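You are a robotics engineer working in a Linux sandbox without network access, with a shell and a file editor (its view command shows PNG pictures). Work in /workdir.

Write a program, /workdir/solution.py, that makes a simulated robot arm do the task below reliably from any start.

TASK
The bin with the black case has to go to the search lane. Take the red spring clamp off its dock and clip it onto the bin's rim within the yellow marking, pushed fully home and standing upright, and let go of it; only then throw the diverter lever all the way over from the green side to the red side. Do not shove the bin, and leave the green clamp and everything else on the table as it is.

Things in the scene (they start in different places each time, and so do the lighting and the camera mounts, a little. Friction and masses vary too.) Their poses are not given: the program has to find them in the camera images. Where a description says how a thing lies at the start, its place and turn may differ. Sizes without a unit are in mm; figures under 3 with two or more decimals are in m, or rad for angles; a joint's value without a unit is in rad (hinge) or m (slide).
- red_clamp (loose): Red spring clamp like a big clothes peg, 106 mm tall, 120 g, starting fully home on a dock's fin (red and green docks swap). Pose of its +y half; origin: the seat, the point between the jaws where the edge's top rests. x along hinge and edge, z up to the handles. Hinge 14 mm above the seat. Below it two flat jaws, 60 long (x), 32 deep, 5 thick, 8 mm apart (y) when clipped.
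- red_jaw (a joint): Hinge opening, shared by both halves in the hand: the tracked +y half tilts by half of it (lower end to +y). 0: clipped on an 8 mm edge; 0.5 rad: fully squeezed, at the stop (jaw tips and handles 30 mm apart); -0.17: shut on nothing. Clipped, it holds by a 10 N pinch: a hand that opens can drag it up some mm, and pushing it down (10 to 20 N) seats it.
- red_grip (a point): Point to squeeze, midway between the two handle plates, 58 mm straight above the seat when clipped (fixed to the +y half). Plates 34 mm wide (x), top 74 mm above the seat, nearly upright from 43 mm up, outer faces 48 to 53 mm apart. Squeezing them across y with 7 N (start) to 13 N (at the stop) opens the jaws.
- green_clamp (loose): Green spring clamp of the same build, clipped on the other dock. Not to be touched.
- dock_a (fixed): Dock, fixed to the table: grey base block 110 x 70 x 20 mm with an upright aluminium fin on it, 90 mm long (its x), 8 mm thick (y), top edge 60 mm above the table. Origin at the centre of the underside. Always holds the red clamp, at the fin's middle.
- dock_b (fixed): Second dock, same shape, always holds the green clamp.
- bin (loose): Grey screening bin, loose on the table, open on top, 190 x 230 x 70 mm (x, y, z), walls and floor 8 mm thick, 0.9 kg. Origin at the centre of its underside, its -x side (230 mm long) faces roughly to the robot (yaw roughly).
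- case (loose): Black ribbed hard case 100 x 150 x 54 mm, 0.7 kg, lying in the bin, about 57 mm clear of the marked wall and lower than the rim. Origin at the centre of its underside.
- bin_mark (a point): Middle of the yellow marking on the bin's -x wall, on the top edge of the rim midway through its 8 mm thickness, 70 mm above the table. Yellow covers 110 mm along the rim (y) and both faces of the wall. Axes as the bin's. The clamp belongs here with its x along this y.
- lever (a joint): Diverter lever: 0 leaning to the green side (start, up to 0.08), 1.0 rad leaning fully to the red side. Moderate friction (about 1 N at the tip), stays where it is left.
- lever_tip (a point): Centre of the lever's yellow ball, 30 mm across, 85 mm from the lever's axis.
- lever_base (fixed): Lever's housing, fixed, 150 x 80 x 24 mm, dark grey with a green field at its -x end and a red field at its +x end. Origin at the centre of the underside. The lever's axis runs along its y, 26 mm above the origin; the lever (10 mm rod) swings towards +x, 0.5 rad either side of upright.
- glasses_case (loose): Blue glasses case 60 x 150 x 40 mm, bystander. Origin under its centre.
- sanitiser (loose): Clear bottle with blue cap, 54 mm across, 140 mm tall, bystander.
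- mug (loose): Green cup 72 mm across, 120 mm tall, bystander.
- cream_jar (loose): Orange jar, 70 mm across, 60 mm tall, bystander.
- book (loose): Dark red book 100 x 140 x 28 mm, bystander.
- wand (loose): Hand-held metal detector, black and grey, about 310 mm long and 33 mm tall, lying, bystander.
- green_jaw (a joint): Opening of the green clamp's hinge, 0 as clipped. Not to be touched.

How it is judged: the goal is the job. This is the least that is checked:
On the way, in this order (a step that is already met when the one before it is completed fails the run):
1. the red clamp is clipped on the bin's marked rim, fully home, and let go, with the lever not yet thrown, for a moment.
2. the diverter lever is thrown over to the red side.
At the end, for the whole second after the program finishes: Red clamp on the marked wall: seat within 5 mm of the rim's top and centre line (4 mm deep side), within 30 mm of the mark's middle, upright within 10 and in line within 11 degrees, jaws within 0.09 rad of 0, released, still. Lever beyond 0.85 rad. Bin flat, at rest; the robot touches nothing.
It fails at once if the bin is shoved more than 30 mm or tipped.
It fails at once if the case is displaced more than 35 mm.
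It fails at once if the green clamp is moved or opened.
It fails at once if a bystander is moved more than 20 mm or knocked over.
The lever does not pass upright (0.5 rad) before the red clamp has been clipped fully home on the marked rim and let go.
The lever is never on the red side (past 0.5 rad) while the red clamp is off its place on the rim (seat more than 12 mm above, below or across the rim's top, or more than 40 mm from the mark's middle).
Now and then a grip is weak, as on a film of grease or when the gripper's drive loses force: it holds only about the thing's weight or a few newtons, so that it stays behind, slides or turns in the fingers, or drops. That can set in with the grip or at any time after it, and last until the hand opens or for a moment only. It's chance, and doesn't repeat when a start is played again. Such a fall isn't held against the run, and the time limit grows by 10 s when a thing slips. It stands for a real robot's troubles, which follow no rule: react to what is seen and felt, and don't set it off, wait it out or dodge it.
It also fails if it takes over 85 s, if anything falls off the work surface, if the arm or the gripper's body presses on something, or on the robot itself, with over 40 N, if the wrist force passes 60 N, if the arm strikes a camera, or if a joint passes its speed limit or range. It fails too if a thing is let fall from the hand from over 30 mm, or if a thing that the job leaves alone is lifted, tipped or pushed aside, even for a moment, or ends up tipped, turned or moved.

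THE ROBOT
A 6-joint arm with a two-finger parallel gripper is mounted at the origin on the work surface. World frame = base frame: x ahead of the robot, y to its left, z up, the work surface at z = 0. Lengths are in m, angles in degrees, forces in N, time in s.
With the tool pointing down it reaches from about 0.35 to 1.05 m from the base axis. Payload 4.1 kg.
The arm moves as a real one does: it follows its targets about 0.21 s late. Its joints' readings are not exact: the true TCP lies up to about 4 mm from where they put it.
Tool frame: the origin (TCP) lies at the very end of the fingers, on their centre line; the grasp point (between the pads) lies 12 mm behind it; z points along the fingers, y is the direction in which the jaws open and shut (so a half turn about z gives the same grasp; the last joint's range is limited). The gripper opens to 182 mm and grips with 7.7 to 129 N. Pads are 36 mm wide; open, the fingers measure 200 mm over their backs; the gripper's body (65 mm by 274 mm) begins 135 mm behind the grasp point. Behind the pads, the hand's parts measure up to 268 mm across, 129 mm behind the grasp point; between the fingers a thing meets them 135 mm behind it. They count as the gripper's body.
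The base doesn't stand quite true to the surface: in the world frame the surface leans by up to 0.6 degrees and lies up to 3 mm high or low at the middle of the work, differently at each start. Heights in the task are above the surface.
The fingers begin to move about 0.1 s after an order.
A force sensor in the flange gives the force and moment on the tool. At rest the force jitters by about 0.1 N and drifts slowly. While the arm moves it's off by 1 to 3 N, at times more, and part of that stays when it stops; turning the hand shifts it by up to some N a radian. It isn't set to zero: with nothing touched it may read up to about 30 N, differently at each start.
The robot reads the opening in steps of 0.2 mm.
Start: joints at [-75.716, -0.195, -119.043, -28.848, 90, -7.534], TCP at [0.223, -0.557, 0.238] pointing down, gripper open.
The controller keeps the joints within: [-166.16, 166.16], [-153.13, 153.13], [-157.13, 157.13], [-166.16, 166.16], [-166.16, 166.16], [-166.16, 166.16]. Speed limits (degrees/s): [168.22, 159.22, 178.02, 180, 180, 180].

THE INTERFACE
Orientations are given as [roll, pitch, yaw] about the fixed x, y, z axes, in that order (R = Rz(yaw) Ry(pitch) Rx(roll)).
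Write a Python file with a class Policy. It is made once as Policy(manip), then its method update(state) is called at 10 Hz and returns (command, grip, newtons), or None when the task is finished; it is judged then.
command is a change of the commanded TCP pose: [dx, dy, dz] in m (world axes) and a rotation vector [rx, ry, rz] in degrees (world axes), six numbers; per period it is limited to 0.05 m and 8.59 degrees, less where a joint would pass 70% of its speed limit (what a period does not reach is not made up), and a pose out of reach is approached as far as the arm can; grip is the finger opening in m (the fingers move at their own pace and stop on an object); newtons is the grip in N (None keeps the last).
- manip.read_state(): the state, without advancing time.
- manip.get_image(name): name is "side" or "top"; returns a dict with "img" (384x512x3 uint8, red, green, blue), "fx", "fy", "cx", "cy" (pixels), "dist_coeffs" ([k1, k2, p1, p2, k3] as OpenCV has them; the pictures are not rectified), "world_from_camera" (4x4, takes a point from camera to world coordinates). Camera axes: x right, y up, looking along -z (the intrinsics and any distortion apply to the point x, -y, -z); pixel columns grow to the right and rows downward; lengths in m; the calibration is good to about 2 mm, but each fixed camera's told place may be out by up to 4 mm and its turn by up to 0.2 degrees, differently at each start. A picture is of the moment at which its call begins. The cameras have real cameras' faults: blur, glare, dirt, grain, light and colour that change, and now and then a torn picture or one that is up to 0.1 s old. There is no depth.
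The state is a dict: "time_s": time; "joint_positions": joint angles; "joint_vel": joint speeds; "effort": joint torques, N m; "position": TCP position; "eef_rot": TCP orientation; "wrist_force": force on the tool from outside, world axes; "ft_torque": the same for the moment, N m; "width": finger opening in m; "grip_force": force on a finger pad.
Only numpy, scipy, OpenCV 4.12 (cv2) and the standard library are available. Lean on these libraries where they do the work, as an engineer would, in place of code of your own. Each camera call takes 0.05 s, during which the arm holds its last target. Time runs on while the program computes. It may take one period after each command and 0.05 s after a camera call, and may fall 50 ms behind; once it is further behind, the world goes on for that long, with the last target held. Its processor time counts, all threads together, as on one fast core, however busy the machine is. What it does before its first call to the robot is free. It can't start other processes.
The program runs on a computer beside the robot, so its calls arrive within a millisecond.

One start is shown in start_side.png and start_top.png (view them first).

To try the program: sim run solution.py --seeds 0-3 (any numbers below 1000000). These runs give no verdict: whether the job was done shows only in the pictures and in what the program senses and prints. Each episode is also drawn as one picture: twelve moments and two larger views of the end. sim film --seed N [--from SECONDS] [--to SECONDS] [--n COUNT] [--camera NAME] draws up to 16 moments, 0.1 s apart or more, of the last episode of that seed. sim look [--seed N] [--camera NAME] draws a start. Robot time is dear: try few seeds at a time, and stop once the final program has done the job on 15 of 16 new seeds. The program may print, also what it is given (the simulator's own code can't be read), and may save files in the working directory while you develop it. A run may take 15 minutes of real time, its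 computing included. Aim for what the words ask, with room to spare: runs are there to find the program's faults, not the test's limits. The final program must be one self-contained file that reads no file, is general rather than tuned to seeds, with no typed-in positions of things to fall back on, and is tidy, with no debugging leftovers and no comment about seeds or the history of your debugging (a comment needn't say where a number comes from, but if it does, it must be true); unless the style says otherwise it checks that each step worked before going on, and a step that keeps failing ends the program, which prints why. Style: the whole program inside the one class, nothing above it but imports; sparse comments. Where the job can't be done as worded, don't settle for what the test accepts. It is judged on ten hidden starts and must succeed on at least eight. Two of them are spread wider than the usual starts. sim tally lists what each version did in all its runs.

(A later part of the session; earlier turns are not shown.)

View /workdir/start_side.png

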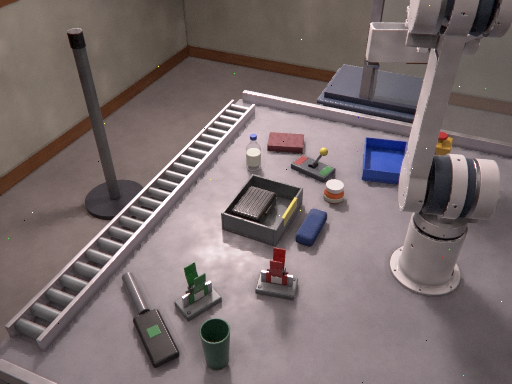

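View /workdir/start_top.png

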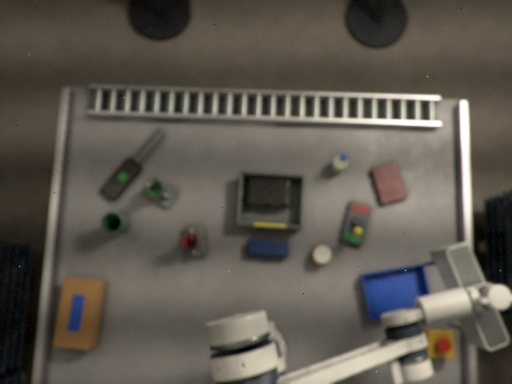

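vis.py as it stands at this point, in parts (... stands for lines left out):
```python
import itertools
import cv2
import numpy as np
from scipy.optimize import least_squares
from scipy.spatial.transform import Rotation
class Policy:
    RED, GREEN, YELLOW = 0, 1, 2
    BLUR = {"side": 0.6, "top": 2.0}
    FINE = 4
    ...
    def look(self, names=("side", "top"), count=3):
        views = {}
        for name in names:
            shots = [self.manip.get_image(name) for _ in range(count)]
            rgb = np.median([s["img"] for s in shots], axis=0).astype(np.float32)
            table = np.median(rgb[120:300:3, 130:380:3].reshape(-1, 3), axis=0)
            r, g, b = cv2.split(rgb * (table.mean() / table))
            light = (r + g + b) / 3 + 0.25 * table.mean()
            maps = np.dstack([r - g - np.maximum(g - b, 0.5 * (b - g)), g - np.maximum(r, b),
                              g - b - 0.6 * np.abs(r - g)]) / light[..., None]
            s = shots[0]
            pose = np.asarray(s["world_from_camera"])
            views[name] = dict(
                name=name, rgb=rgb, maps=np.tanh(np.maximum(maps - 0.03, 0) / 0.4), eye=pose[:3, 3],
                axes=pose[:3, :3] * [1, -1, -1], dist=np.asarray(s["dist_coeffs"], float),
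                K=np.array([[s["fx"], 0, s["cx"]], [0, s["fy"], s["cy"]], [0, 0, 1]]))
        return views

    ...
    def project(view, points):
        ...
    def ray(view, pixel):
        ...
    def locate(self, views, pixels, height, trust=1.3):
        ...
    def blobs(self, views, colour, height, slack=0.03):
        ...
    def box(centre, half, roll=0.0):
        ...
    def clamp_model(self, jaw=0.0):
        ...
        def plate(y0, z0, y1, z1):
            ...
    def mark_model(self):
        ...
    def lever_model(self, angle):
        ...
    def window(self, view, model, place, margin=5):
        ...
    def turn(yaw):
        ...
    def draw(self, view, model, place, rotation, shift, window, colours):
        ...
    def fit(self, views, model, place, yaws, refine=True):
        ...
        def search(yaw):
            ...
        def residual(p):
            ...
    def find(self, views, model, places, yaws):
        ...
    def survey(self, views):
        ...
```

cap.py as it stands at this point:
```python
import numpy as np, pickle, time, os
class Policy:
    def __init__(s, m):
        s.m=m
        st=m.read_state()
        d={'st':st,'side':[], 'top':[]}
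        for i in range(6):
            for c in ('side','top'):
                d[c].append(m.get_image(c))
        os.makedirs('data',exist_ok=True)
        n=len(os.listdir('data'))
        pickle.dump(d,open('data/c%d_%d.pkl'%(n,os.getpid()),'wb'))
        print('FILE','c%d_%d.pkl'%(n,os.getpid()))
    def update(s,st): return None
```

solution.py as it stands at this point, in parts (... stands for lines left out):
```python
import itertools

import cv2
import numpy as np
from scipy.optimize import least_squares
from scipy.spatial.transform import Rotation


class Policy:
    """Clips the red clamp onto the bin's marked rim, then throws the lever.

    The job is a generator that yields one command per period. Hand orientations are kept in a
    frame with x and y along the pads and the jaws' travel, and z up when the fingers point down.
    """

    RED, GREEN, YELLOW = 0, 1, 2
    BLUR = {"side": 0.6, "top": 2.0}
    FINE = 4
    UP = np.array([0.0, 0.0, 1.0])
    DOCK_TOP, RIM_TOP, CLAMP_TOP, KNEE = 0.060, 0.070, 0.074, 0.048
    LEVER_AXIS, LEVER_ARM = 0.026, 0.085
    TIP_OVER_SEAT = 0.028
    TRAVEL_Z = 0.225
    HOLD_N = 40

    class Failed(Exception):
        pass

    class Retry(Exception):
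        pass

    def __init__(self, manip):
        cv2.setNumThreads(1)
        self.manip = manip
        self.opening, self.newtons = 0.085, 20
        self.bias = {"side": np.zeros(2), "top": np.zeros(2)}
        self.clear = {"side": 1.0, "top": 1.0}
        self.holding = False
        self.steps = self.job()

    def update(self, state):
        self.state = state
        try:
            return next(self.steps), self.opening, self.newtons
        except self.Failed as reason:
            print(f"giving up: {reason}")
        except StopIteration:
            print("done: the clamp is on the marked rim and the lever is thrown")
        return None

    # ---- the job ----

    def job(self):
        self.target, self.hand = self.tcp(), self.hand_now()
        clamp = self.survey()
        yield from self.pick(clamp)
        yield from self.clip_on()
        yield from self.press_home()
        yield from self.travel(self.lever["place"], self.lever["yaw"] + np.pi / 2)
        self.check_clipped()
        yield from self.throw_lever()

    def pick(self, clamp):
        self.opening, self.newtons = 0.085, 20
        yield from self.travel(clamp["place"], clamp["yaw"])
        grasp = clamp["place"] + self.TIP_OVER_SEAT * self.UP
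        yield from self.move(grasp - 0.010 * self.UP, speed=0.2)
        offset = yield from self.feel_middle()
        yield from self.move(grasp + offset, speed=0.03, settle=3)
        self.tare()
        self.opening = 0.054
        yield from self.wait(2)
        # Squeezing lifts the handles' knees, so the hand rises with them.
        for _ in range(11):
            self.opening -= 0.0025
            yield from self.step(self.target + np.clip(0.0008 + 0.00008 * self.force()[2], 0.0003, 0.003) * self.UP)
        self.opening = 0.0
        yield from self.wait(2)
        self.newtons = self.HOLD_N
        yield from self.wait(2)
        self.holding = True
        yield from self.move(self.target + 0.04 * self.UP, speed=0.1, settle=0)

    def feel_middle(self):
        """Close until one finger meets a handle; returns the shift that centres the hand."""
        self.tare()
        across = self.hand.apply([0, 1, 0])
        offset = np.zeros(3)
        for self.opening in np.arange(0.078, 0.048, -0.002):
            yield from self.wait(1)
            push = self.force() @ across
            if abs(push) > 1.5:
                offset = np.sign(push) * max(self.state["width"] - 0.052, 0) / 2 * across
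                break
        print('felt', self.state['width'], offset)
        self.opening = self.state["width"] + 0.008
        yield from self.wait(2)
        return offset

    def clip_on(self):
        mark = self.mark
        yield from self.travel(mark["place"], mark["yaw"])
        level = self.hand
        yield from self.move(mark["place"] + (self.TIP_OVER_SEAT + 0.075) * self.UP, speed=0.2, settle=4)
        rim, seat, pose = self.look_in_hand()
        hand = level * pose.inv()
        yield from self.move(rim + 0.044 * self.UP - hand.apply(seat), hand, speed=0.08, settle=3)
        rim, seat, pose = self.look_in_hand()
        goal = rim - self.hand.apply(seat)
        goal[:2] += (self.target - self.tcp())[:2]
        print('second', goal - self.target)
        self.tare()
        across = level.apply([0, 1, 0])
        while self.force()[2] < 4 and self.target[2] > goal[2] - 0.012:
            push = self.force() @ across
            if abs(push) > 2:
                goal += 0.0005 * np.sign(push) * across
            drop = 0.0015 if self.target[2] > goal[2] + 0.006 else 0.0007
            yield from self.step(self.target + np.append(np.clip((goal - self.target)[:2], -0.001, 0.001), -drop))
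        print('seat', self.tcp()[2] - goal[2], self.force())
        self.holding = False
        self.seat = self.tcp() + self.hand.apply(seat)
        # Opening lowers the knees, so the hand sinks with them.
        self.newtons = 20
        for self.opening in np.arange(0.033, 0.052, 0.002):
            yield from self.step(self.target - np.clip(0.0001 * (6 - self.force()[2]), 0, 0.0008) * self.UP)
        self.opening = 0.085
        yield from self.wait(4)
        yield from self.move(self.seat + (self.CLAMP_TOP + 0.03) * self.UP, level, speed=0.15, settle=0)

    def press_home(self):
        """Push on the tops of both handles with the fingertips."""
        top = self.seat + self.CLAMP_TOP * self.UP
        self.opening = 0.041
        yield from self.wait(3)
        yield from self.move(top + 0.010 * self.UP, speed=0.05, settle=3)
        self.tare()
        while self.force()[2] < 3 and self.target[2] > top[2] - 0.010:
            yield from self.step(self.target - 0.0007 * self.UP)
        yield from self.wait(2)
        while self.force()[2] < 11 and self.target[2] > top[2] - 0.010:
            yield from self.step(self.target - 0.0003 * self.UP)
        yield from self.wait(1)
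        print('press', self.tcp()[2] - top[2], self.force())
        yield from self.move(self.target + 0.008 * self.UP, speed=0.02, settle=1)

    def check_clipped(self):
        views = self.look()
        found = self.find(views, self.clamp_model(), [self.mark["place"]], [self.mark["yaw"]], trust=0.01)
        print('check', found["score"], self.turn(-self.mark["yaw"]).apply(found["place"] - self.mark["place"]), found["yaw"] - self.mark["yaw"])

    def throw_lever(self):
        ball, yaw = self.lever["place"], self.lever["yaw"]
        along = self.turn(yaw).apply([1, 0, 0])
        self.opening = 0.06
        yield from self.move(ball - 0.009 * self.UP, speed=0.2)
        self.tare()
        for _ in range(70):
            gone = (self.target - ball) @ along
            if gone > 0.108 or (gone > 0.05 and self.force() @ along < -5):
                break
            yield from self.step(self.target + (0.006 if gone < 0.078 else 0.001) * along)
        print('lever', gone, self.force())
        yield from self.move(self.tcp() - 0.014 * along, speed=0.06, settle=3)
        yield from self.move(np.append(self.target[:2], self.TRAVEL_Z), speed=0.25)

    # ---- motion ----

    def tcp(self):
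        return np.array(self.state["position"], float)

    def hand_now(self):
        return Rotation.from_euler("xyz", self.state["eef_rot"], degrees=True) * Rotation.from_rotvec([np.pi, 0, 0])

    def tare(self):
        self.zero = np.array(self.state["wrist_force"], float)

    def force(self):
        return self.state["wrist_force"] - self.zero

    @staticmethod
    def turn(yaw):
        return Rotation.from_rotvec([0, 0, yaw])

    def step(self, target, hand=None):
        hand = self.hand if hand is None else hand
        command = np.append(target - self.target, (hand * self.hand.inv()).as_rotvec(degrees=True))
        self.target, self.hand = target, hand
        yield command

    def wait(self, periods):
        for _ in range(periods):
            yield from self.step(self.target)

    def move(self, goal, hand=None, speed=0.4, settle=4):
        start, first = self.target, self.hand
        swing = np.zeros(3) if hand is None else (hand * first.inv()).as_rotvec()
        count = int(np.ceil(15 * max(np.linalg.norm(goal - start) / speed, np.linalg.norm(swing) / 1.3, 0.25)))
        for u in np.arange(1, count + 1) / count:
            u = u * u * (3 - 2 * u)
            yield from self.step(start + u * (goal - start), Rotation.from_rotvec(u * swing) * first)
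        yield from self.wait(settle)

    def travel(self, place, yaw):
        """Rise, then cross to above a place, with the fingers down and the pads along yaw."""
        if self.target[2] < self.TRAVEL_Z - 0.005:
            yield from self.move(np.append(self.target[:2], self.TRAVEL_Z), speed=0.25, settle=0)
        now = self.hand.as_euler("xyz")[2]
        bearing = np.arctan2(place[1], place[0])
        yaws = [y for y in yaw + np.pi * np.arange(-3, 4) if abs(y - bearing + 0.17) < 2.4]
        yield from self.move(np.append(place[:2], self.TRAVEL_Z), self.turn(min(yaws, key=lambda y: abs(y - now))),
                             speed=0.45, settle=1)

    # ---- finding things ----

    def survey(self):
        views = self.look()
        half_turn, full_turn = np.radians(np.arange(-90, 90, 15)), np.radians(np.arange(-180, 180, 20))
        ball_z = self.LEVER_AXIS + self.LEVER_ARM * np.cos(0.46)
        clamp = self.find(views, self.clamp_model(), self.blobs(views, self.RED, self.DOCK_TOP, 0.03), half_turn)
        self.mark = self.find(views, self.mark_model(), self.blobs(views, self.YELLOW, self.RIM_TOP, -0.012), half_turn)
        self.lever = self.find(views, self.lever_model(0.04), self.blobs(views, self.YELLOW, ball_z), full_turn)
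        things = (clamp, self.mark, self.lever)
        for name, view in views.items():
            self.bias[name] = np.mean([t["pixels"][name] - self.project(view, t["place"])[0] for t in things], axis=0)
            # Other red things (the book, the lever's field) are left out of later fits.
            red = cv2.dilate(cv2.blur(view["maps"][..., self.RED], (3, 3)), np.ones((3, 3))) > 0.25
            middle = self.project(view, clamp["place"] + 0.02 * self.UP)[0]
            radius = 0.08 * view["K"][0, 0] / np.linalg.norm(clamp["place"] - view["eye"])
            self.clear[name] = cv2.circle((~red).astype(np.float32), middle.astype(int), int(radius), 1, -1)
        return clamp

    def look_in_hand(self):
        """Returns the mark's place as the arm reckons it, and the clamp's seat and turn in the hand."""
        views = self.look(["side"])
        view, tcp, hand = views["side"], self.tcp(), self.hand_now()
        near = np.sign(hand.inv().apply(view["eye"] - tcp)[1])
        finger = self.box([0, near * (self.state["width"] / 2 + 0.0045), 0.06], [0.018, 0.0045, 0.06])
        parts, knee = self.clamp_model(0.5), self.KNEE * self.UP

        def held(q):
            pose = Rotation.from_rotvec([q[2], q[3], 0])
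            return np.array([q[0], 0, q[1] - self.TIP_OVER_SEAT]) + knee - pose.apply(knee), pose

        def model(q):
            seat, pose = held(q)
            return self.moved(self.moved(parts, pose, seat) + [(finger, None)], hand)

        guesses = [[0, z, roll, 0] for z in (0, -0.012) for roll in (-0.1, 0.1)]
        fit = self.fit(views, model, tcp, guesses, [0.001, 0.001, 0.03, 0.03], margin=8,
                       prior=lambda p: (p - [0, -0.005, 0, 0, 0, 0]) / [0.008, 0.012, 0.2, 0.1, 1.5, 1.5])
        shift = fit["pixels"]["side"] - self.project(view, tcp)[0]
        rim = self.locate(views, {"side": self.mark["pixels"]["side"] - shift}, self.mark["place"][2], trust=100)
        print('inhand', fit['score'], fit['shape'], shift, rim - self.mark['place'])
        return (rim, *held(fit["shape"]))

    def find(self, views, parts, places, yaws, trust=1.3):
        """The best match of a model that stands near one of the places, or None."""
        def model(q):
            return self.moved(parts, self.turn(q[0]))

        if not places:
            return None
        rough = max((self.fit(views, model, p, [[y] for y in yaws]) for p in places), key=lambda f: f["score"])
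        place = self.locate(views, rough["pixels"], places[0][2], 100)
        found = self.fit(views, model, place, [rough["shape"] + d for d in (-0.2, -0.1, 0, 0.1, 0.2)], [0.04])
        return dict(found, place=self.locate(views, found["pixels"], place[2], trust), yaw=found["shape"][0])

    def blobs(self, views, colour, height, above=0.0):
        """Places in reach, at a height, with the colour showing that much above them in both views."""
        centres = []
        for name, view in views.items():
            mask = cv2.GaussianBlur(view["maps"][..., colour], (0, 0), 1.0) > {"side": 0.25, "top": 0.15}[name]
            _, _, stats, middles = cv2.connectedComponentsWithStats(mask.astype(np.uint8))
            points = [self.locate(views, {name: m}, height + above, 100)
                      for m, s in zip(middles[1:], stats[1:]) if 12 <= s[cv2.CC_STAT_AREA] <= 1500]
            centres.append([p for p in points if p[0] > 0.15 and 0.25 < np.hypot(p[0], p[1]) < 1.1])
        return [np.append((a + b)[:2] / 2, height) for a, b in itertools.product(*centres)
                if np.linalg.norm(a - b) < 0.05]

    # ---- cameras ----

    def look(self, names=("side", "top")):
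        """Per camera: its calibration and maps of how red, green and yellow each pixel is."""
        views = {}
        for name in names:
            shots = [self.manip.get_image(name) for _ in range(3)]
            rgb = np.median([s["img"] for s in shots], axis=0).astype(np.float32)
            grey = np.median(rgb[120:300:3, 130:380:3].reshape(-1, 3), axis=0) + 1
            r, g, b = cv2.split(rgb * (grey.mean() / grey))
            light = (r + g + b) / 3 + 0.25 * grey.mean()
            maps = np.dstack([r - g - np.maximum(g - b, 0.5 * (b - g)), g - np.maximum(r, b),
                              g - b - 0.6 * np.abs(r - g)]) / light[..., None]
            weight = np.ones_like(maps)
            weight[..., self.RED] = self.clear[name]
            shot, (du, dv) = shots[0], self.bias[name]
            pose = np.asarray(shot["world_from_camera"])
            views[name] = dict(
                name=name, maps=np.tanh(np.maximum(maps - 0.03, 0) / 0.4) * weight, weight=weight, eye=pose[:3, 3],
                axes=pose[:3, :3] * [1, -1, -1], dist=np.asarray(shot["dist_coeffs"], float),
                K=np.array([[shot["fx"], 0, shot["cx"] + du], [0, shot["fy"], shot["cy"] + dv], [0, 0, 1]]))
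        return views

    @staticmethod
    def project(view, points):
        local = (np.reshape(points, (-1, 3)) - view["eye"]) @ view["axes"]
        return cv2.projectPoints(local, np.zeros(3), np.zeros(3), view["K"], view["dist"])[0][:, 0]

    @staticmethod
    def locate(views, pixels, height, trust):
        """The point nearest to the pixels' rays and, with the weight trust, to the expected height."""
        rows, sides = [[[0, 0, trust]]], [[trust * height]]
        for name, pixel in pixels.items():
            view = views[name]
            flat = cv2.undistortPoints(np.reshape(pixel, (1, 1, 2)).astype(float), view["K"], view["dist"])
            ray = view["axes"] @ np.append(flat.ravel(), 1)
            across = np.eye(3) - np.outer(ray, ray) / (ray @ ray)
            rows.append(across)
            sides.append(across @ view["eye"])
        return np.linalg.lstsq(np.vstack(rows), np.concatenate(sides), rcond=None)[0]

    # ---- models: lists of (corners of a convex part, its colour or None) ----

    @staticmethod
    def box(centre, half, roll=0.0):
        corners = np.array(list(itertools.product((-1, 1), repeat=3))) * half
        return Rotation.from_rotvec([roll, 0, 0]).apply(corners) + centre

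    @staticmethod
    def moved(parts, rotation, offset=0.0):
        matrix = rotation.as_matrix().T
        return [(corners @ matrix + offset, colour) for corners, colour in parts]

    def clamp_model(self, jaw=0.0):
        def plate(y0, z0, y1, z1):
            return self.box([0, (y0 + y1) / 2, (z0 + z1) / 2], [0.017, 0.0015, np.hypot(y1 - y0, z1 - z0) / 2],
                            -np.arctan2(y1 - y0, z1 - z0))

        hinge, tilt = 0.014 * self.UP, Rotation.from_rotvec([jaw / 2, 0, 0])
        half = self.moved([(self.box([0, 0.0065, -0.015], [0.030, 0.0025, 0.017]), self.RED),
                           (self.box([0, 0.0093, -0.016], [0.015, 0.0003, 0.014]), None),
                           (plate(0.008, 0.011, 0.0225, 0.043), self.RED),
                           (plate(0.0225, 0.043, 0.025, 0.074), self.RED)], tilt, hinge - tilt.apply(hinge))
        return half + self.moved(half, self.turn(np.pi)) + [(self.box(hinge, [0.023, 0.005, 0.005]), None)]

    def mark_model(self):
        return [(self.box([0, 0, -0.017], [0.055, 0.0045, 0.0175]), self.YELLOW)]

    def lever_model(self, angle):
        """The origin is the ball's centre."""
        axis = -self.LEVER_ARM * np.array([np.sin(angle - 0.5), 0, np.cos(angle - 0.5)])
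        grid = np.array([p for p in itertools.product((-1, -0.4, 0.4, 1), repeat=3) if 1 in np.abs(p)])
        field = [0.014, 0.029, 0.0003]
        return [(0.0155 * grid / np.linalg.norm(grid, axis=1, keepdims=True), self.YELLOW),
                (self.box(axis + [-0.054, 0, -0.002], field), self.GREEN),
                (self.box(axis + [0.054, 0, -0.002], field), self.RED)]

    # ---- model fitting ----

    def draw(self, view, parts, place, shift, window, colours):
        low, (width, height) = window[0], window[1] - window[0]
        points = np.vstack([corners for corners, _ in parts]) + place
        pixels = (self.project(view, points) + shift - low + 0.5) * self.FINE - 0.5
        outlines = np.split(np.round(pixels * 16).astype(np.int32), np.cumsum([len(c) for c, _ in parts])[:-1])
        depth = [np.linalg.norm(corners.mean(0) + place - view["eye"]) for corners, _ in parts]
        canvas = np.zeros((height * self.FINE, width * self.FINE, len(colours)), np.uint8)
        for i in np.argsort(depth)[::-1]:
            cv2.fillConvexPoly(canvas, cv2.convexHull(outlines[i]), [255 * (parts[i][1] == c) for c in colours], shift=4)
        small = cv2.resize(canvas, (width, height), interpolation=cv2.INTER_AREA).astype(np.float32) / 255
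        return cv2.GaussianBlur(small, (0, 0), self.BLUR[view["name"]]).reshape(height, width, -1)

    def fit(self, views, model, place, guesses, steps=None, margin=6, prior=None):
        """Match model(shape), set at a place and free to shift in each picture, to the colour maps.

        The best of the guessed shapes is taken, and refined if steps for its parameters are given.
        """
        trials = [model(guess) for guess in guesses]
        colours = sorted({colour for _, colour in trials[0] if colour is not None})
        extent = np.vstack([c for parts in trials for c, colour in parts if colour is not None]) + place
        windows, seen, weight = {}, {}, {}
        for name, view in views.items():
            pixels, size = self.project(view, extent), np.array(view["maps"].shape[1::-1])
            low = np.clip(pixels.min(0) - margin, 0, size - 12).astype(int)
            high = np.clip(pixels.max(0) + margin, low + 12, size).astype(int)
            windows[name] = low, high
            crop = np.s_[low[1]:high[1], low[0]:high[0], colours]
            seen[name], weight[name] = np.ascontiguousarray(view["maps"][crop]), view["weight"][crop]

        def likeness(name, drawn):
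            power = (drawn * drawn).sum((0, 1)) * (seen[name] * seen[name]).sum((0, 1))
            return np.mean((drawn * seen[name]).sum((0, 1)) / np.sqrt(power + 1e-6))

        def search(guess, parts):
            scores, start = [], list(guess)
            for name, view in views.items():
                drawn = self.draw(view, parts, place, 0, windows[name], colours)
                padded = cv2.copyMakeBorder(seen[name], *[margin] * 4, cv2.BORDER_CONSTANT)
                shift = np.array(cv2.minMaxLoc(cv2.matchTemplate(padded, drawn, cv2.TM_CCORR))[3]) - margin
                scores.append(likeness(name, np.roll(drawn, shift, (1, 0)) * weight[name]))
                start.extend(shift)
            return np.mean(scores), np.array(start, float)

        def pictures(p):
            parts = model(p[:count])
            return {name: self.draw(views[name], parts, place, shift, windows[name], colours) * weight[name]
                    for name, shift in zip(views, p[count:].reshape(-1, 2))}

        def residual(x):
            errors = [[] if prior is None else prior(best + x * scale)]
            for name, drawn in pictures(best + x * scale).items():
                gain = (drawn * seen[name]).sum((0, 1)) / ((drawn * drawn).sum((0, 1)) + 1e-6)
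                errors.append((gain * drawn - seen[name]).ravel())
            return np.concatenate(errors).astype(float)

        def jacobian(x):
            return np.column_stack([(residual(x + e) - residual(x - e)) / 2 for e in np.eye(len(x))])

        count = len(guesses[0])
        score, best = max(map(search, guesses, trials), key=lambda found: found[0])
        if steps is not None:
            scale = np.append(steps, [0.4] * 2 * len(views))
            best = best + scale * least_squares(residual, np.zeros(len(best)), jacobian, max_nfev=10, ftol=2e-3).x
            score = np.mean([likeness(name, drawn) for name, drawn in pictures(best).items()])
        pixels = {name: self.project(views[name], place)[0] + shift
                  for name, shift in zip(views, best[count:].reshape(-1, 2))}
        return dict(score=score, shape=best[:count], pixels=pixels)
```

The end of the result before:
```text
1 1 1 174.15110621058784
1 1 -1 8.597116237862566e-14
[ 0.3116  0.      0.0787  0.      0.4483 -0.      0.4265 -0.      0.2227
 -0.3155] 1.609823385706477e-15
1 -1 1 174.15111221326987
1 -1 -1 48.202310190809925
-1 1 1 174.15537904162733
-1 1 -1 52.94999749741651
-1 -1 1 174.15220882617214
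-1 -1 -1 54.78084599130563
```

```bash
cd /workdir; python3 - <<'E'
s=open('solution.py').read()
head='''import itertools

import cv2
import numpy as np
from scipy.optimize import least_squares
from scipy.spatial.transform import Rotation


class Policy:
    """Clips the red clamp onto the bin's marked rim, then throws the lever.

    The job is a generator that yields one command per period. A hand orientation has x along the
    pads' width, y along the fingers' travel and z from the fingertips towards the wrist.
    """

    RED, GREEN, YELLOW = 0, 1, 2
    BLUR = {"side": 0.6, "top": 2.0}
    FINE = 4
    ALONG, ACROSS, UP = np.eye(3)
    DOCK_TOP, RIM_TOP = 0.060, 0.070
    JAW_DEPTH, KNEE, CLAMP_TOP = 0.032, 0.048, 0.074
    SHUT, SQUEEZED = -0.17, 0.5
    SQUEEZED_WIDTH = (0.027, 0.035)
    LEVER_AXIS, LEVER_ARM = 0.026, 0.085
    TIP_OVER_SEAT = 0.028
    TRAVEL_Z = 0.225
    WIDE = 0.085

    class Failed(Exception):
        pass

    class Slip(Exception):
        pass

    def __init__(self, manip):
        cv2.setNumThreads(1)
        self.manip = manip
        self.opening, self.newtons = self.WIDE, 20
        self.bias = {"side": np.zeros(2), "top": np.zeros(2)}
        self.clear = {"side": 1.0, "top": 1.0}
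        self.holding = None
        self.steps = self.job()

    def update(self, state):
        self.state = state
        try:
            return next(self.steps), self.opening, self.newtons
        except self.Failed as reason:
            print(f"giving up: {reason}")
        except StopIteration:
            print("done: the clamp is on the marked rim and the lever is thrown")
        return None

    # ---- the job ----

    def job(self):
        self.target, self.hand = self.tcp(), self.hand_now()
        clamp = self.survey()
        for _ in range(6):
            pressed = False
            try:
                if clamp["rest"] in ("face", "edge"):
                    yield from self.stand_up(clamp)
                elif self.on_rim(clamp, 0.03):
                    yield from self.travel(clamp["place"], clamp["yaw"])
                    pressed = yield from self.press_home(clamp["place"])
                else:
                    yield from self.pick(clamp)
                    seat = yield from self.clip_on()
                    pressed = yield from self.press_home(seat)
            except self.Slip as reason:
                print(f"{self.state['time_s']:.1f} s: {reason}")
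                yield from self.free_hand()
            # Above the lever the arm hides neither the bin nor the docks.
            yield from self.travel(self.lever["place"], self.lever["yaw"] + np.pi / 2)
            clamp = self.find_clamp()
            if pressed and self.on_rim(clamp, 0.012):
                yield from self.throw_lever()
                return
        raise self.Failed("the clamp is still not home on the rim")

    def on_rim(self, clamp, rise):
        along, across, height = self.turn(-self.mark["yaw"]).apply(clamp["place"] - self.mark["place"])
        return (clamp["rest"] == "clipped" and abs(along) < 0.024 and abs(across) < 0.009 and -0.02 < height < rise
                and clamp["lean"] < 0.2 and abs(np.sin(clamp["yaw"] - self.mark["yaw"])) < 0.18)

    def pick(self, clamp):
        self.opening, self.newtons = self.WIDE, 20
        yield from self.travel(clamp["place"], clamp["yaw"])
        up = clamp["rotation"].apply(self.UP) if clamp["lean"] > 0.15 else self.UP
        grasp = clamp["place"] + self.TIP_OVER_SEAT * up
        if clamp["lean"] > 0.15:
            yield from self.move(grasp + 0.07 * up, Rotation.align_vectors(up, self.UP)[0] * self.hand, 0.15, 2)
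        # The joints stick on reversal, so the hand goes deeper first and is already rising when it squeezes.
        yield from self.move(grasp - 0.010 * up, speed=0.18)
        offset = 0 if clamp["rest"] == "standing" else (yield from self.feel_middle())
        yield from self.move(grasp + offset, speed=0.03, settle=4)
        self.tare()
        self.opening = 0.074 if clamp["rest"] == "standing" else 0.058
        yield from self.wait(1)
        # Squeezing lifts the handles' knees, so the hand rises with them.
        while self.opening > 0.027:
            self.opening -= 0.0025
            rise = np.clip(0.0007 + 0.00008 * self.force()[2], 0.0003, 0.003) if self.opening < 0.055 else 0
            yield from self.step(self.target + rise * up)
        self.opening = 0.0
        yield from self.wait(2)
        self.newtons = 40
        yield from self.wait(2)
        self.holding = self.SQUEEZED_WIDTH
        yield from self.move(self.target + 0.04 * up, speed=0.1, settle=0)

    def feel_middle(self):
        """Close until one finger meets a handle; returns the shift that centres the hand."""
        self.tare()
        across, offset = self.hand.apply(self.ACROSS), 0
        for self.opening in np.arange(0.078, 0.048, -0.002):
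            yield from self.wait(1)
            push = self.force() @ across
            if abs(push) > 1.5:
                offset = np.sign(push) * max(self.state["width"] - 0.052, 0) / 2 * across
                break
        self.opening = self.state["width"] + 0.008
        yield from self.wait(2)
        return offset

    def clip_on(self):
        """Carry the squeezed clamp to the mark, seat it and let go; returns where its seat is."""
        yield from self.travel(self.mark["place"], self.mark["yaw"])
        level = self.hand
        yield from self.move(self.mark["place"] + (self.TIP_OVER_SEAT + 0.075) * self.UP, speed=0.2)
        for _ in range(3):
            rim, seat, pose = self.look_in_hand()
            goal = rim - (level * pose.inv()).apply(seat)
            miss = rim - self.tcp() - self.hand.apply(seat)
            if np.hypot(miss[0], miss[1]) < 0.007 and -0.055 < miss[2] < -0.033:
                break
            yield from self.move(goal + 0.044 * self.UP, level * pose.inv(), speed=0.08, settle=3)
        goal = self.target + miss
        across = level.apply(self.ACROSS)
        self.tare()
        while self.force()[2] < 4 and self.target[2] > goal[2] - 0.014:
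            push = self.force() @ across
            if abs(push) > 2:
                goal += 0.0005 * np.sign(push) * across
            drop = 0.0015 if self.target[2] > goal[2] + 0.005 else 0.0007
            yield from self.step(self.target + np.append(np.clip((goal - self.target)[:2], -0.001, 0.001), -drop))
        seat = self.tcp() + self.hand.apply(seat)
        if seat[2] > rim[2] + 0.02:
            raise self.Slip("the jaws met the rim's top")
        self.holding, self.newtons = None, 20
        # Opening lowers the knees, so the hand sinks with them.
        for self.opening in np.arange(0.033, 0.052, 0.002):
            yield from self.step(self.target - np.clip(0.0001 * (6 - self.force()[2]), 0, 0.0008) * self.UP)
        self.opening = self.WIDE
        yield from self.wait(4)
        seat[2] = max(seat[2], rim[2] - 0.003)
        yield from self.move(seat + (self.CLAMP_TOP + 0.03) * self.UP, level, speed=0.15, settle=3)
        return seat

    def press_home(self, seat):
        """Push on the tops of both handles; returns whether they stop at the height of a seated clamp."""
        home = self.mark["place"][2] + self.CLAMP_TOP
        self.opening = 0.041
        yield from self.move(seat + (self.CLAMP_TOP + 0.011) * self.UP, speed=0.08)
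        self.tare()
        for newtons, drop in ((3, 0.0007), (11, 0.0003), (11, 0.0003)):
            while self.force()[2] < newtons and self.target[2] > home - 0.016:
                yield from self.step(self.target - drop * self.UP)
            yield from self.wait(2)
        # A clamp that stands high slides down under a push of up to 20 N.
        while self.tcp()[2] > home + 0.004 and self.force()[2] < 20:
            yield from self.step(self.target - 0.0005 * self.UP)
        seated = self.force()[2] > 6 and self.tcp()[2] < home + 0.012
        yield from self.move(self.target + 0.008 * self.UP, speed=0.02, settle=1)
        return seated

    def throw_lever(self):
        """With the ball between the open fingers, push it to the far stop."""
        ball, along = self.lever["place"], self.turn(self.lever["yaw"]).apply(self.ALONG)
        inward = np.cross(self.UP, ball) / np.hypot(ball[0], ball[1])
        for _ in range(3):
            self.opening = 0.06
            hands = [Rotation.from_rotvec(lean * inward) * self.hand for lean in (0, 0.1, 0.2)]
            hand = next((h for h in hands if self.reachable(self.joints(ball, h))), hands[-1])
            yield from self.move(ball - 0.009 * hand.apply(self.UP), hand, speed=0.18, settle=5)
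            self.tare()
            while (gone := (self.target - self.lever["place"]) @ along) < 0.11:
                if gone > 0.05 and self.force() @ along < -4:
                    break
                yield from self.step(self.target + (0.005 if gone < 0.078 else 0.001) * along)
            self.opening = 0.075
            yield from self.move(self.tcp() - 0.014 * along, speed=0.06, settle=3)
            yield from self.travel(self.lever["place"], self.lever["yaw"] + np.pi / 2)
            angle, ball = self.lever_angle()
            if angle > 0.88:
                return
        raise self.Failed("the lever does not stay on the red side")

    # ---- recovery ----

    def free_hand(self):
        """After a slip: let go of the clamp if it sits on an edge, else stand it on the table."""
        on_edge = self.holding == self.SQUEEZED_WIDTH and self.tcp()[2] < self.DOCK_TOP + 0.055
        edgewise, self.holding = self.holding != self.SQUEEZED_WIDTH, None
        if self.state["width"] > 0.02 and not on_edge and not edgewise:
            yield from self.rise()
            yield from self.wait(2)
            if self.state["width"] > 0.02:
                seat = -(self.TIP_OVER_SEAT + 0.005) * self.UP
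                yield from self.set_down(Rotation.identity(), -seat, 0.03)
        self.opening, self.newtons = self.WIDE, 20
        yield from self.wait(5)

    def stand_up(self, clamp):
        """Take a fallen clamp by its handles and stand it on its jaws."""
        rotation = clamp["rotation"]
        if clamp["rest"] == "face":
            top = np.sign(rotation.apply(self.ACROSS)[2])
            axis, point, opening, closed, widths = self.ALONG, [0, top * 0.027, 0.052], 0.056, 0.0, (0.03, 0.04)
        else:
            axis, point, opening, closed, widths = self.ACROSS, [0, 0, 0.052], self.WIDE, 0.047, (0.04, 0.055)
        outward = rotation.apply(self.UP) * [1, 1, 0]
        outward /= np.linalg.norm(outward)
        options = []
        # The more the hand leans towards the handles now, the less it leans when the clamp stands.
        for lean, sign in itertools.product((0.55, 0.4, 0.25, 0.1, 0, -0.15), (1, -1)):
            up = np.cos(lean) * self.UP + np.sin(lean) * outward
            hand = Rotation.align_vectors([up, sign * rotation.apply(axis)], [self.UP, self.ACROSS], [np.inf, 1])[0]
            grasp = clamp["place"] + rotation.apply(point) - 0.014 * up
            grasp += up * max(0.006 + 0.018 * abs(np.sin(lean)) - grasp[2], 0)
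            above = grasp + up * (self.TRAVEL_Z - grasp[2]) / up[2]
            if self.reachable(self.joints(grasp, hand)) and self.reachable(self.path(above, hand)):
                options.append((-lean, (hand * self.hand.inv()).magnitude(), hand, up, grasp, above))
        if not options:
            raise self.Failed("the fallen clamp is out of reach")
        hand, up, grasp, above = min(options, key=lambda option: option[:2])[2:]
        self.opening, self.newtons = opening, 40
        yield from self.move(above, hand, settle=1)
        yield from self.move(grasp + 0.04 * up, speed=0.2)
        if (yield from self.probe(-up, 0.04, 0.002)):
            yield from self.move(self.tcp() + 0.002 * up)
        else:
            yield from self.wait(3)
        for self.opening in np.arange(opening, widths[0], -0.004):
            yield from self.wait(1)
        self.opening = closed
        yield from self.wait(3)
        tip = rotation.inv().apply(self.tcp() - clamp["place"])
        self.holding = widths
        yield from self.rise()
        yield from self.set_down(rotation.inv() * hand, tip, 0.014)

    def set_down(self, grip, tip, margin):
        """Stand the held clamp on a free spot. grip and tip are the hand's pose in the clamp's frame."""
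        above, hand, goal = self.plan_set_down(grip, tip)
        yield from self.move(above, hand, settle=1)
        yield from self.move(goal + margin * self.UP, speed=0.15, settle=5)
        self.holding = None
        yield from self.probe(-self.UP, margin + 0.014, 0.0008, 1.5)
        yield from self.wait(2)
        for self.opening in self.state["width"] + 0.002 * np.arange(1, 11):
            yield from self.wait(1)
        self.opening = max(self.WIDE, self.opening + 0.02)
        yield from self.wait(3)
        yield from self.move(self.target + 0.06 * hand.apply(self.UP), speed=0.08, settle=0)

    def plan_set_down(self, grip, tip):
        """The poses above and at the emptiest spot nearby that the arm can reach with this grip."""
        xs, ys = np.arange(0.1, 1.1, 0.01), np.arange(-0.8, 0.8, 0.01)
        grid = np.dstack([*np.meshgrid(xs, ys, indexing="ij"), np.zeros((len(xs), len(ys)))])
        busy = 0
        for view in self.views.values():
            shade = cv2.GaussianBlur(np.log(view["rgb"] + 15), (0, 0), 1.5)
            edges = np.hypot(*np.gradient(shade, axis=(0, 1))).max(axis=2) * self.BLUR[view["name"]] ** 0.3
            pixels = self.project(view, grid).reshape(len(xs), len(ys), 2).astype(np.float32)
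            busy = np.maximum(busy, cv2.remap(cv2.dilate(edges, np.ones((3, 3))), pixels, None, cv2.INTER_LINEAR,
                                              borderValue=1))
        near, wide = (cv2.dilate(busy, cv2.getStructuringElement(cv2.MORPH_ELLIPSE, (n, n))) for n in (15, 29))
        reach = np.linalg.norm(grid, axis=2)
        cost = near + 0.1 * wide + 0.03 * np.linalg.norm(grid - self.target * [1, 1, 0], axis=2)
        cost[(reach < 0.47) | (reach > 0.8) | (grid[..., 0] < 0.25)] = np.inf
        body = tip + grip.apply(0.147 * self.UP)
        low = self.JAW_DEPTH + body[2] - 0.033 * abs(grip.apply(self.ALONG)[2]) < 0.145
        plans = []
        for cell in np.argsort(cost, axis=None)[:48:6]:
            spot = grid.reshape(-1, 3)[cell]
            for yaw in np.radians(np.arange(0, 360, 30)):
                hand = self.turn(yaw) * grip
                goal = spot + self.turn(yaw).apply(tip) + self.JAW_DEPTH * self.UP
                above = np.append(goal[:2], self.TRAVEL_Z + 0.02)
                under = np.round(((spot + self.turn(yaw).apply(body))[:2] - [xs[0], ys[0]]) / 0.01).astype(int)
                plans.append((cost.flat[cell] + 0.004 * (hand * self.hand.inv()).magnitude()
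                              + low * 0.5 * wide[tuple(np.clip(under, 0, np.array(wide.shape) - 1))], above, hand, goal))
        for _, above, hand, goal in sorted(plans, key=lambda plan: plan[0]):
            if self.reachable(self.joints(goal, hand)) and self.reachable(self.path(above, hand)):
                return above, hand, goal
        raise self.Failed("no free spot to stand the clamp on is in reach")

    # ---- motion ----

    def tcp(self):
        return np.array(self.state["position"], float)

    def hand_now(self):
        return Rotation.from_euler("xyz", self.state["eef_rot"], degrees=True) * Rotation.from_rotvec([np.pi, 0, 0])

    def tare(self):
        self.zero = np.array(self.state["wrist_force"], float)

    def force(self):
        return self.state["wrist_force"] - self.zero

    @staticmethod
    def turn(yaw):
        return Rotation.from_rotvec([0, 0, yaw])

    def joints(self, tcp, hand):
        """Joint angles in degrees for a pose; the link lengths are fitted to the arm's own readings."""
        upper, fore, link, tool, shoulder, aside = 0.4483, 0.4265, 0.2227, 0.3155, 0.3116, 0.0787
        x, y, z = tcp + hand.apply(tool * self.UP)
        out = np.sqrt(max(x * x + y * y - aside ** 2, 0))
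        base = np.arctan2(y, x) - np.arctan2(aside, out)
        pitch, roll, spin = (self.turn(-base) * hand).as_euler("YXZ")
        out, z = out - link * np.cos(pitch), z - shoulder + link * np.sin(pitch)
        elbow = np.arccos(np.clip((out * out + z * z - upper ** 2 - fore ** 2) / (2 * upper * fore), -1, 1))
        lift = np.arctan2(out, z) - np.arctan2(fore * np.sin(elbow), upper + fore * np.cos(elbow))
        return np.degrees([base, lift, -elbow, pitch + np.pi / 2 - lift - elbow, roll + np.pi / 2, -spin])

    def path(self, goal, hand):
        swing = (hand * self.hand.inv()).as_rotvec()
        return np.array([self.joints(self.target + u * (goal - self.target), Rotation.from_rotvec(u * swing) * self.hand)
                         for u in np.linspace(0, 1, 9)])

    @staticmethod
    def reachable(joints):
        joints = np.atleast_2d(joints)
        return bool(np.all((joints > [-120, -45, -154, -120, 35, -160]) & (joints < [120, 75, -25, 80, 145, 160]))
                    and np.all(np.abs(np.diff(joints, axis=0)) < 60))

    def step(self, target, hand=None):
        hand = self.hand if hand is None else hand
        command = np.append(target - self.target, (hand * self.hand.inv()).as_rotvec(degrees=True))
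        self.target, self.hand = target, hand
        yield command
        if self.holding and not self.grip_sound():
            # Come to rest, then judge the grip.
            for _ in range(3):
                yield np.zeros(6)
            if not self.grip_sound():
                raise self.Slip(f"the grip failed, with the fingers {self.state['width'] * 1000:.0f} mm apart")

    def grip_sound(self):
        return self.holding[0] < self.state["width"] < self.holding[1]

    def wait(self, periods):
        for _ in range(periods):
            yield from self.step(self.target)

    def move(self, goal, hand=None, speed=0.45, settle=4):
        start, first = self.target, self.hand
        hand = first if hand is None else hand
        swing = (hand * first.inv()).as_rotvec()
        sweep = 8 * np.abs((np.diff(self.path(goal, hand), axis=0) + 180) % 360 - 180).max()
        seconds = 1.5 * max(np.linalg.norm(goal - start) / speed, np.linalg.norm(swing) / 1.3, sweep / 90, 0.25)
        for u in np.linspace(0, 1, int(np.ceil(10 * seconds)) + 1)[1:]:
            u = u * u * (3 - 2 * u)
            yield from self.step(start + u * (goal - start), Rotation.from_rotvec(u * swing) * first)
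        yield from self.wait(settle)

    def probe(self, direction, distance, stride, newtons=4):
        """Creep along a direction; returns whether something was touched."""
        self.tare()
        for _ in range(int(round(distance / stride))):
            yield from self.step(self.target + stride * direction)
            if self.force() @ direction < -newtons:
                return True
        return False

    def rise(self):
        if self.target[2] < self.TRAVEL_Z - 0.005:
            yield from self.move(np.append(self.target[:2], self.TRAVEL_Z), speed=0.25, settle=1)

    def travel(self, place, yaw):
        """Rise, then cross to above a place, with the fingers down and the pads' width along yaw."""
        yield from self.rise()
        goal = np.append(place[:2], self.TRAVEL_Z)

        def cost(hand):
            spin = self.path(goal, hand)[:, 5]
            return np.abs(np.diff(spin)).sum() + 10 * max(abs(spin[-1]) - 135, 0)

        yield from self.move(goal, min((self.turn(yaw), self.turn(yaw + np.pi)), key=cost), settle=1)

    # ---- finding things ----

    def survey(self):
        """Find the clamp, the mark and the lever, and bring the two cameras into agreement on them."""
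        half_turn, full_turn = np.radians(np.arange(-90, 90, 15)), np.radians(np.arange(-180, 180, 20))
        ball_z = self.LEVER_AXIS + self.LEVER_ARM * np.cos(0.46)
        wanted = {"red clamp": (self.clamp_model(), self.RED, self.DOCK_TOP, 0.03, half_turn),
                  "mark": (self.mark_model(), self.YELLOW, self.RIM_TOP, -0.012, half_turn),
                  "lever": (self.lever_model(0.04), self.YELLOW, ball_z, 0, full_turn)}
        found = {}
        for _ in range(4):
            views = self.views = self.look()
            for name in wanted.keys() - found.keys():
                thing = self.find(views, *wanted[name])
                if thing and thing["score"] > 0.72:
                    found[name] = thing
            if len(found) == len(wanted):
                break
        else:
            raise self.Failed("cannot see the " + " or the ".join(wanted.keys() - found.keys()))
        clamp, self.mark, self.lever = (found[name] for name in wanted)
        for name, view in views.items():
            self.bias[name] = np.mean([thing["pixels"][name] - self.project(view, thing["place"])[0]
                                       for thing in found.values()], axis=0)
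            # Other red things (the book, the lever's field) are left out of later fits.
            red = cv2.dilate(cv2.blur(view["maps"][..., self.RED], (3, 3)), np.ones((3, 3))) > 0.25
            middle = self.project(view, clamp["place"] + 0.02 * self.UP)[0]
            radius = 0.08 * view["K"][0, 0] / np.linalg.norm(clamp["place"] - view["eye"])
            self.clear[name] = cv2.circle((~red).astype(np.float32), middle.astype(int), int(radius), 1, -1)
        return dict(clamp, rest="clipped", lean=0.0)

    def find(self, views, parts, colour, height, above, yaws):
        """The best match of an upright model whose origin is at a height and whose colour shows above that."""
        def model(q):
            return self.moved(parts, self.turn(q[0]))

        pairs = itertools.product(*(self.blobs(view, colour, height + above) for view in views.values()))
        places = [(a + b) / 2 - above * self.UP for a, b in pairs if np.linalg.norm(a - b) < 0.05]
        if not places:
            return None
        rough = max((self.fit(views, model, p, yaws[:, None]) for p in places), key=lambda fit: fit["score"])
        fit = self.fit(views, model, self.locate(views, rough["pixels"], height, 100),
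                       rough["shape"] + np.linspace(-0.2, 0.2, 5)[:, None], [0.04])
        return dict(fit, place=self.locate(views, fit["pixels"], height, 1.3), yaw=fit["shape"][0])

    def find_clamp(self):
        """Find the clamp wherever it is: clipped on an edge, standing on its jaws, or fallen."""
        rests = {"clipped": (0.0, Rotation.identity(), self.RIM_TOP, 180),
                 "standing": (self.SHUT, Rotation.identity(), self.JAW_DEPTH, 180),
                 "face": (self.SHUT, Rotation.from_euler("x", 73.7, degrees=True), 0.014, 360),
                 "edge": (self.SHUT, Rotation.from_euler("y", 100.5, degrees=True), 0.029, 360)}
        for _ in range(3):
            views = self.views = self.look()
            matches = [match for rest in rests.items() if (match := self.match_rest(views, rest[0], *rest[1]))]
            print([(m['rest'],round(float(m['score']),2)) for m in matches])
            best = max(matches, key=lambda match: match["score"], default=None)
            if best and best["score"] > 0.6:
                return best
        raise self.Failed("cannot find the red clamp")

    def match_rest(self, views, rest, jaw, attitude, height, span):
        """The best match of the clamp near one way of resting, in which its seat would be at a height."""
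        parts, middle = self.clamp_model(jaw), 0.025 * self.UP

        def rotation(q):
            return self.turn(q[0]) * Rotation.from_rotvec([q[1], q[2], 0]) * attitude

        def model(q):
            return self.moved(parts, rotation(q), -rotation(q).apply(middle))

        level = height + attitude.apply(middle)[2]
        guesses = [[yaw, 0, 0] for yaw in np.radians(np.arange(0, span, 20))]
        rough = [self.fit(views, model, p, guesses, margin=10) for p in self.blobs(views["top"], self.RED, level)]
        if not rough:
            return None
        rough = max(rough, key=lambda fit: fit["score"])
        fit = self.fit(views, model, self.locate(views, rough["pixels"], level, 0.2), [rough["shape"]], [0.04] * 3,
                       margin=10, prior=lambda p: p[1:3] / 0.1)
        shape, place = fit["shape"].copy(), self.locate(views, fit["pixels"], level, 0.1)
        score, lean = fit["score"], np.hypot(*shape[1:])
        if rest != "clipped" and abs(place[2] - level) < 0.008 and lean < 0.12:
            shape[1:], place = 0, self.locate(views, fit["pixels"], level, 1.3)
        if (rest == "standing" and place[2] > level + 0.014) or (rest == "clipped" and place[2] < level - 0.024):
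            score /= 2
        return dict(rest=rest, score=score, lean=lean, yaw=shape[0], rotation=rotation(shape),
                    place=place - rotation(shape).apply(middle))

    def look_in_hand(self):
        """Returns the mark's place as the arm reckons it, and the clamp's seat and turn in the hand."""
        views = self.look(["side"])
        view, tcp, hand = views["side"], self.tcp(), self.hand_now()
        near = np.sign(hand.inv().apply(view["eye"] - tcp)[1])
        finger = self.box([0, near * (self.state["width"] / 2 + 0.0045), 0.06], [0.018, 0.0045, 0.06])
        parts, knee = self.clamp_model(self.SQUEEZED), self.KNEE * self.UP

        def held(q):
            pose = Rotation.from_rotvec([q[2], q[3], 0])
            return np.array([q[0], 0, q[1] - self.TIP_OVER_SEAT]) + knee - pose.apply(knee), pose

        def model(q):
            seat, pose = held(q)
            return self.moved(self.moved(parts, pose, seat) + [(finger, None)], hand)

        def prior(p):
            return (p - [0, -0.005, 0, 0, 0, 0]) / [0.008, 0.012, 0.2, 0.1, 1.5, 1.5]

        guesses = [[0, z, roll, pitch] for z in (-0.004, -0.016) for roll in (-0.1, 0, 0.1) for pitch in (-0.3, 0, 0.3)]
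        fit = self.fit(views, model, tcp, guesses, [0.001, 0.001, 0.03, 0.03], prior=prior)
        if fit["score"] < 0.55:
            raise self.Slip("the clamp is not seen in the hand as it should be")
        shift = fit["pixels"]["side"] - self.project(view, tcp)[0]
        rim, across = self.mark["place"], self.turn(self.mark["yaw"]).apply(self.ACROSS)
        seen = self.locate(views, {"side": self.mark["pixels"]["side"] - shift}, rim[2], 100)
        print('inhand', fit['score'], fit['shape'], shift, (seen - rim) @ across)
        return (rim + (seen - rim) @ across * across, *held(fit["shape"]))

    def lever_angle(self):
        """The lever's angle as the side camera shows it, and where its ball then is."""
        views, turn = self.look(["side"]), self.turn(self.lever["yaw"])

        def reach(angle):
            return turn.apply(self.LEVER_ARM * np.array([np.sin(angle - 0.5), 0, np.cos(angle - 0.5)]))

        def model(q):
            return self.moved(self.lever_model(q[0])[:2], turn, reach(q[0]))

        axis = self.lever["place"] - reach(0.04)
        angle = self.fit(views, model, axis, np.linspace(0, 1, 11)[:, None], [0.02], margin=3)["shape"][0]
        print('lever', angle)
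        return angle, axis + reach(angle)

    def blobs(self, view, colour, height):
        """The places in reach, at a height, in line with the patches of a colour in a picture."""
        name = view["name"]
        mask = cv2.GaussianBlur(view["maps"][..., colour], (0, 0), 1.0) > {"side": 0.25, "top": 0.15}[name]
        _, _, stats, middles = cv2.connectedComponentsWithStats(mask.astype(np.uint8))
        points = [self.locate({name: view}, {name: middle}, height, 100)
                  for middle, area in zip(middles[1:], stats[1:, cv2.CC_STAT_AREA]) if 12 <= area <= 1500]
        return [p for p in points if p[0] > 0.15 and 0.25 < np.hypot(p[0], p[1]) < 1.1]

'''
s=head+s[s.index('    # ---- cameras ----'):]
s=s.replace("name=name, maps=","name=name, rgb=rgb, maps=")
open('solution.py','w').write(s)
d=open('dbg.txt').read()
d=d.replace("    def update(s,st):",'''    def find_clamp(s):
        c=super().find_clamp();print('clamp %.1f'%s.state['time_s'],c['rest'],'%.2f lean %.2f yaw %.2f'%(c['score'],c['lean'],c['yaw']),c['place'],'rel',s.turn(-s.mark['yaw']).apply(c['place']-s.mark['place']),'%.2f'%np.sin(c['yaw']-s.mark['yaw']));return c
    def plan_set_down(s,*a):
        r=super().plan_set_down(*a);print('spot',r[2],r[1].apply([0,0,1]));return r
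    def update(s,st):''').replace("s.holding and not(.028<st['width']<.034 and","s.holding and not(s.grip_sound() and")
open('dbg.txt','w').write(d)
E
cat > off.py <<'E'
import pickle,sys,time,numpy as np,cv2
from solution import Policy
np.set_printoptions(precision=4,suppress=True,linewidth=200)
for f in sys.argv[1:]:
    L,S=pickle.load(open(f,'rb'))
    class M:
        def get_image(s,c): return s.q[c].pop(0)
    m=M();P=Policy(m)
    q=lambda a:{c:[x[2] for x in S if x[1]==c][a]*4 for c in('side','top')}
    m.q=q(slice(0,3));t=time.time();c=P.survey();t1=time.time()
    tt=[x[0] for x in S if x[1]=='top'][-1]
    m.q={c:[x[2] for x in S if x[1]==c and x[0]==tt][:3]*4 for c in('side','top')}
    print(f,[round(float(x['score']),2) for x in(c,P.mark,P.lever)])
    c=P.find_clamp();print('   ',c['rest'],'%.2f lean %.2f yaw %.2f'%(c['score'],c['lean'],c['yaw']),c['place'],P.turn(-P.mark['yaw']).apply(c['place']-P.mark['place']),P.on_rim(c,.012),'t %.1f %.1f'%(t1-t,time.time()-t1))
    st=L[50][0];P.state=st;assert np.abs(P.joints(P.tcp(),P.hand_now())-st['joint_positions']).max()<.1
E
export OMP_NUM_THREADS=1 OPENBLAS_NUM_THREADS=1; python3 off.py D/*.pkl keep/*.pkl
```

```text
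D/12.pkl [0.96, 0.95, 0.96]
[('clipped', 0.45), ('standing', 0.91), ('face', 0.92), ('edge', 0.79)]
    face 0.92 lean 0.04 yaw 0.47 [0.5245 0.0747 0.0252] [-0.0356  0.0373 -0.0474] False t 1.0 1.0
D/13.pkl [0.96, 0.98, 0.84]
[('clipped', 0.38), ('standing', 0.76), ('face', 0.81), ('edge', 0.79)]
    face 0.81 lean 0.15 yaw 2.83 [0.635  0.1497 0.0529] [ 0.0156 -0.0467 -0.0178] False t 0.5 1.6
D/14.pkl [0.96, 0.98, 0.9]
[('clipped', 0.35), ('standing', 0.74), ('face', 0.98), ('edge', 0.82)]
    face 0.98 lean 0.02 yaw 4.36 [0.4289 0.0777 0.0139] [-0.0215  0.1601 -0.057 ] False t 0.8 1.3
D/15.pkl [0.96, 0.98, 0.97]
[('clipped', 0.39), ('standing', 0.75), ('face', 0.98), ('edge', 0.83)]
    face 0.98 lean 0.01 yaw 4.19 [0.3707 0.1423 0.0139] [ 0.1385  0.1067 -0.0562] False t 0.8 1.5
keep/0.pkl [0.97, 0.98, 0.97]
[('clipped', 0.94), ('standing', 0.46), ('face', 0.76), ('edge', 0.68)]
    clipped 0.94 lean 0.02 yaw 1.32 [ 0.5256 -0.0169  0.0695] [0.0035 0.0013 0.0001] True t 0.9 1.3
keep/1.pkl [0.97, 0.95, 0.89]
[('clipped', 0.92), ('standing', 0.43), ('face', 0.64), ('edge', 0.64)]
    clipped 0.92 lean 0.08 yaw 1.86 [ 0.4849 -0.1002  0.0684] [ 0.0021  0.0007 -0.0041] True t 0.6 0.6
keep/10.pkl [0.96, 0.98, 0.85]
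[('clipped', 0.93), ('standing', 0.45), ('face', 0.74), ('edge', 0.67)]
    clipped 0.93 lean 0.00 yaw 1.40 [ 0.5395 -0.0288  0.0685] [ 0.0022  0.0024 -0.0009] True t 0.5 1.0
keep/11.pkl [0.95, 0.93, 0.95]
[('clipped', 0.84), ('standing', 0.4), ('face', 0.59), ('edge', 0.64)]
    clipped 0.84 lean 0.07 yaw 1.78 [0.486  0.0036 0.0673] [ 0.0092  0.003  -0.0049] True t 0.6 0.6
keep/2.pkl [0.95, 0.97, 0.85]
[('clipped', 0.92), ('standing', 0.44), ('face', 0.68), ('edge', 0.67)]
    clipped 0.92 lean 0.04 yaw 1.57 [ 0.5239 -0.0179  0.0685] [ 0.0019  0.0015 -0.0019] True t 0.5 1.0
keep/3.pkl [0.95, 0.98, 0.95]
[('clipped', 0.96), ('standing', 0.47), ('face', 0.82), ('edge', 0.72)]
    clipped 0.96 lean 0.01 yaw 0.86 [0.4496 0.0074 0.0698] [ 0.0006  0.0022 -0.    ] True t 1.2 1.5
keep/4.pkl [0.96, 0.94, 0.9]
[('clipped', 0.92), ('standing', 0.45), ('face', 0.72), ('edge', 0.67)]
    clipped 0.92 lean 0.04 yaw 1.51 [0.4966 0.0394 0.072 ] [ 0.0005 -0.0012 -0.0001] True t 1.3 0.8
keep/5.pkl [0.96, 0.99, 0.82]
[('clipped', 0.94), ('standing', 0.45), ('face', 0.74), ('edge', 0.67)]
    clipped 0.94 lean 0.02 yaw 1.37 [0.452  0.0749 0.0699] [ 0.0009  0.0023 -0.0001] True t 0.4 0.8
keep/6.pkl [0.98, 0.97, 0.87]
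[('clipped', 0.91), ('standing', 0.44), ('face', 0.71), ('edge', 0.65)]
    clipped 0.91 lean 0.04 yaw 1.70 [0.5044 0.0149 0.0719] [0.0091 0.0012 0.0003] True t 0.7 0.7
keep/7.pkl [0.94, 0.97, 0.96]
[('clipped', 0.92), ('standing', 0.45), ('face', 0.73), ('edge', 0.7)]
    clipped 0.92 lean 0.02 yaw 1.61 [ 0.5833 -0.0448  0.0683] [ 0.0061  0.0018 -0.0023] True t 0.6 0.9
keep/8.pkl [0.98, 0.94, 0.96]
[('clipped', 0.92), ('standing', 0.43), ('face', 0.68), ('edge', 0.64)]
    clipped 0.92 lean 0.04 yaw 1.83 [0.4304 0.0161 0.0654] [ 0.0151  0.0023 -0.0093] True t 0.6 0.7
keep/9.pkl [0.96, 0.97, 0.87]
[('clipped', 0.92), ('standing', 0.44), ('face', 0.67), ('edge', 0.67)]
    clipped 0.92 lean 0.04 yaw 1.74 [ 0.5648 -0.0221  0.0665] [ 0.0107  0.0019 -0.0028] True t 0.4 0.5
```

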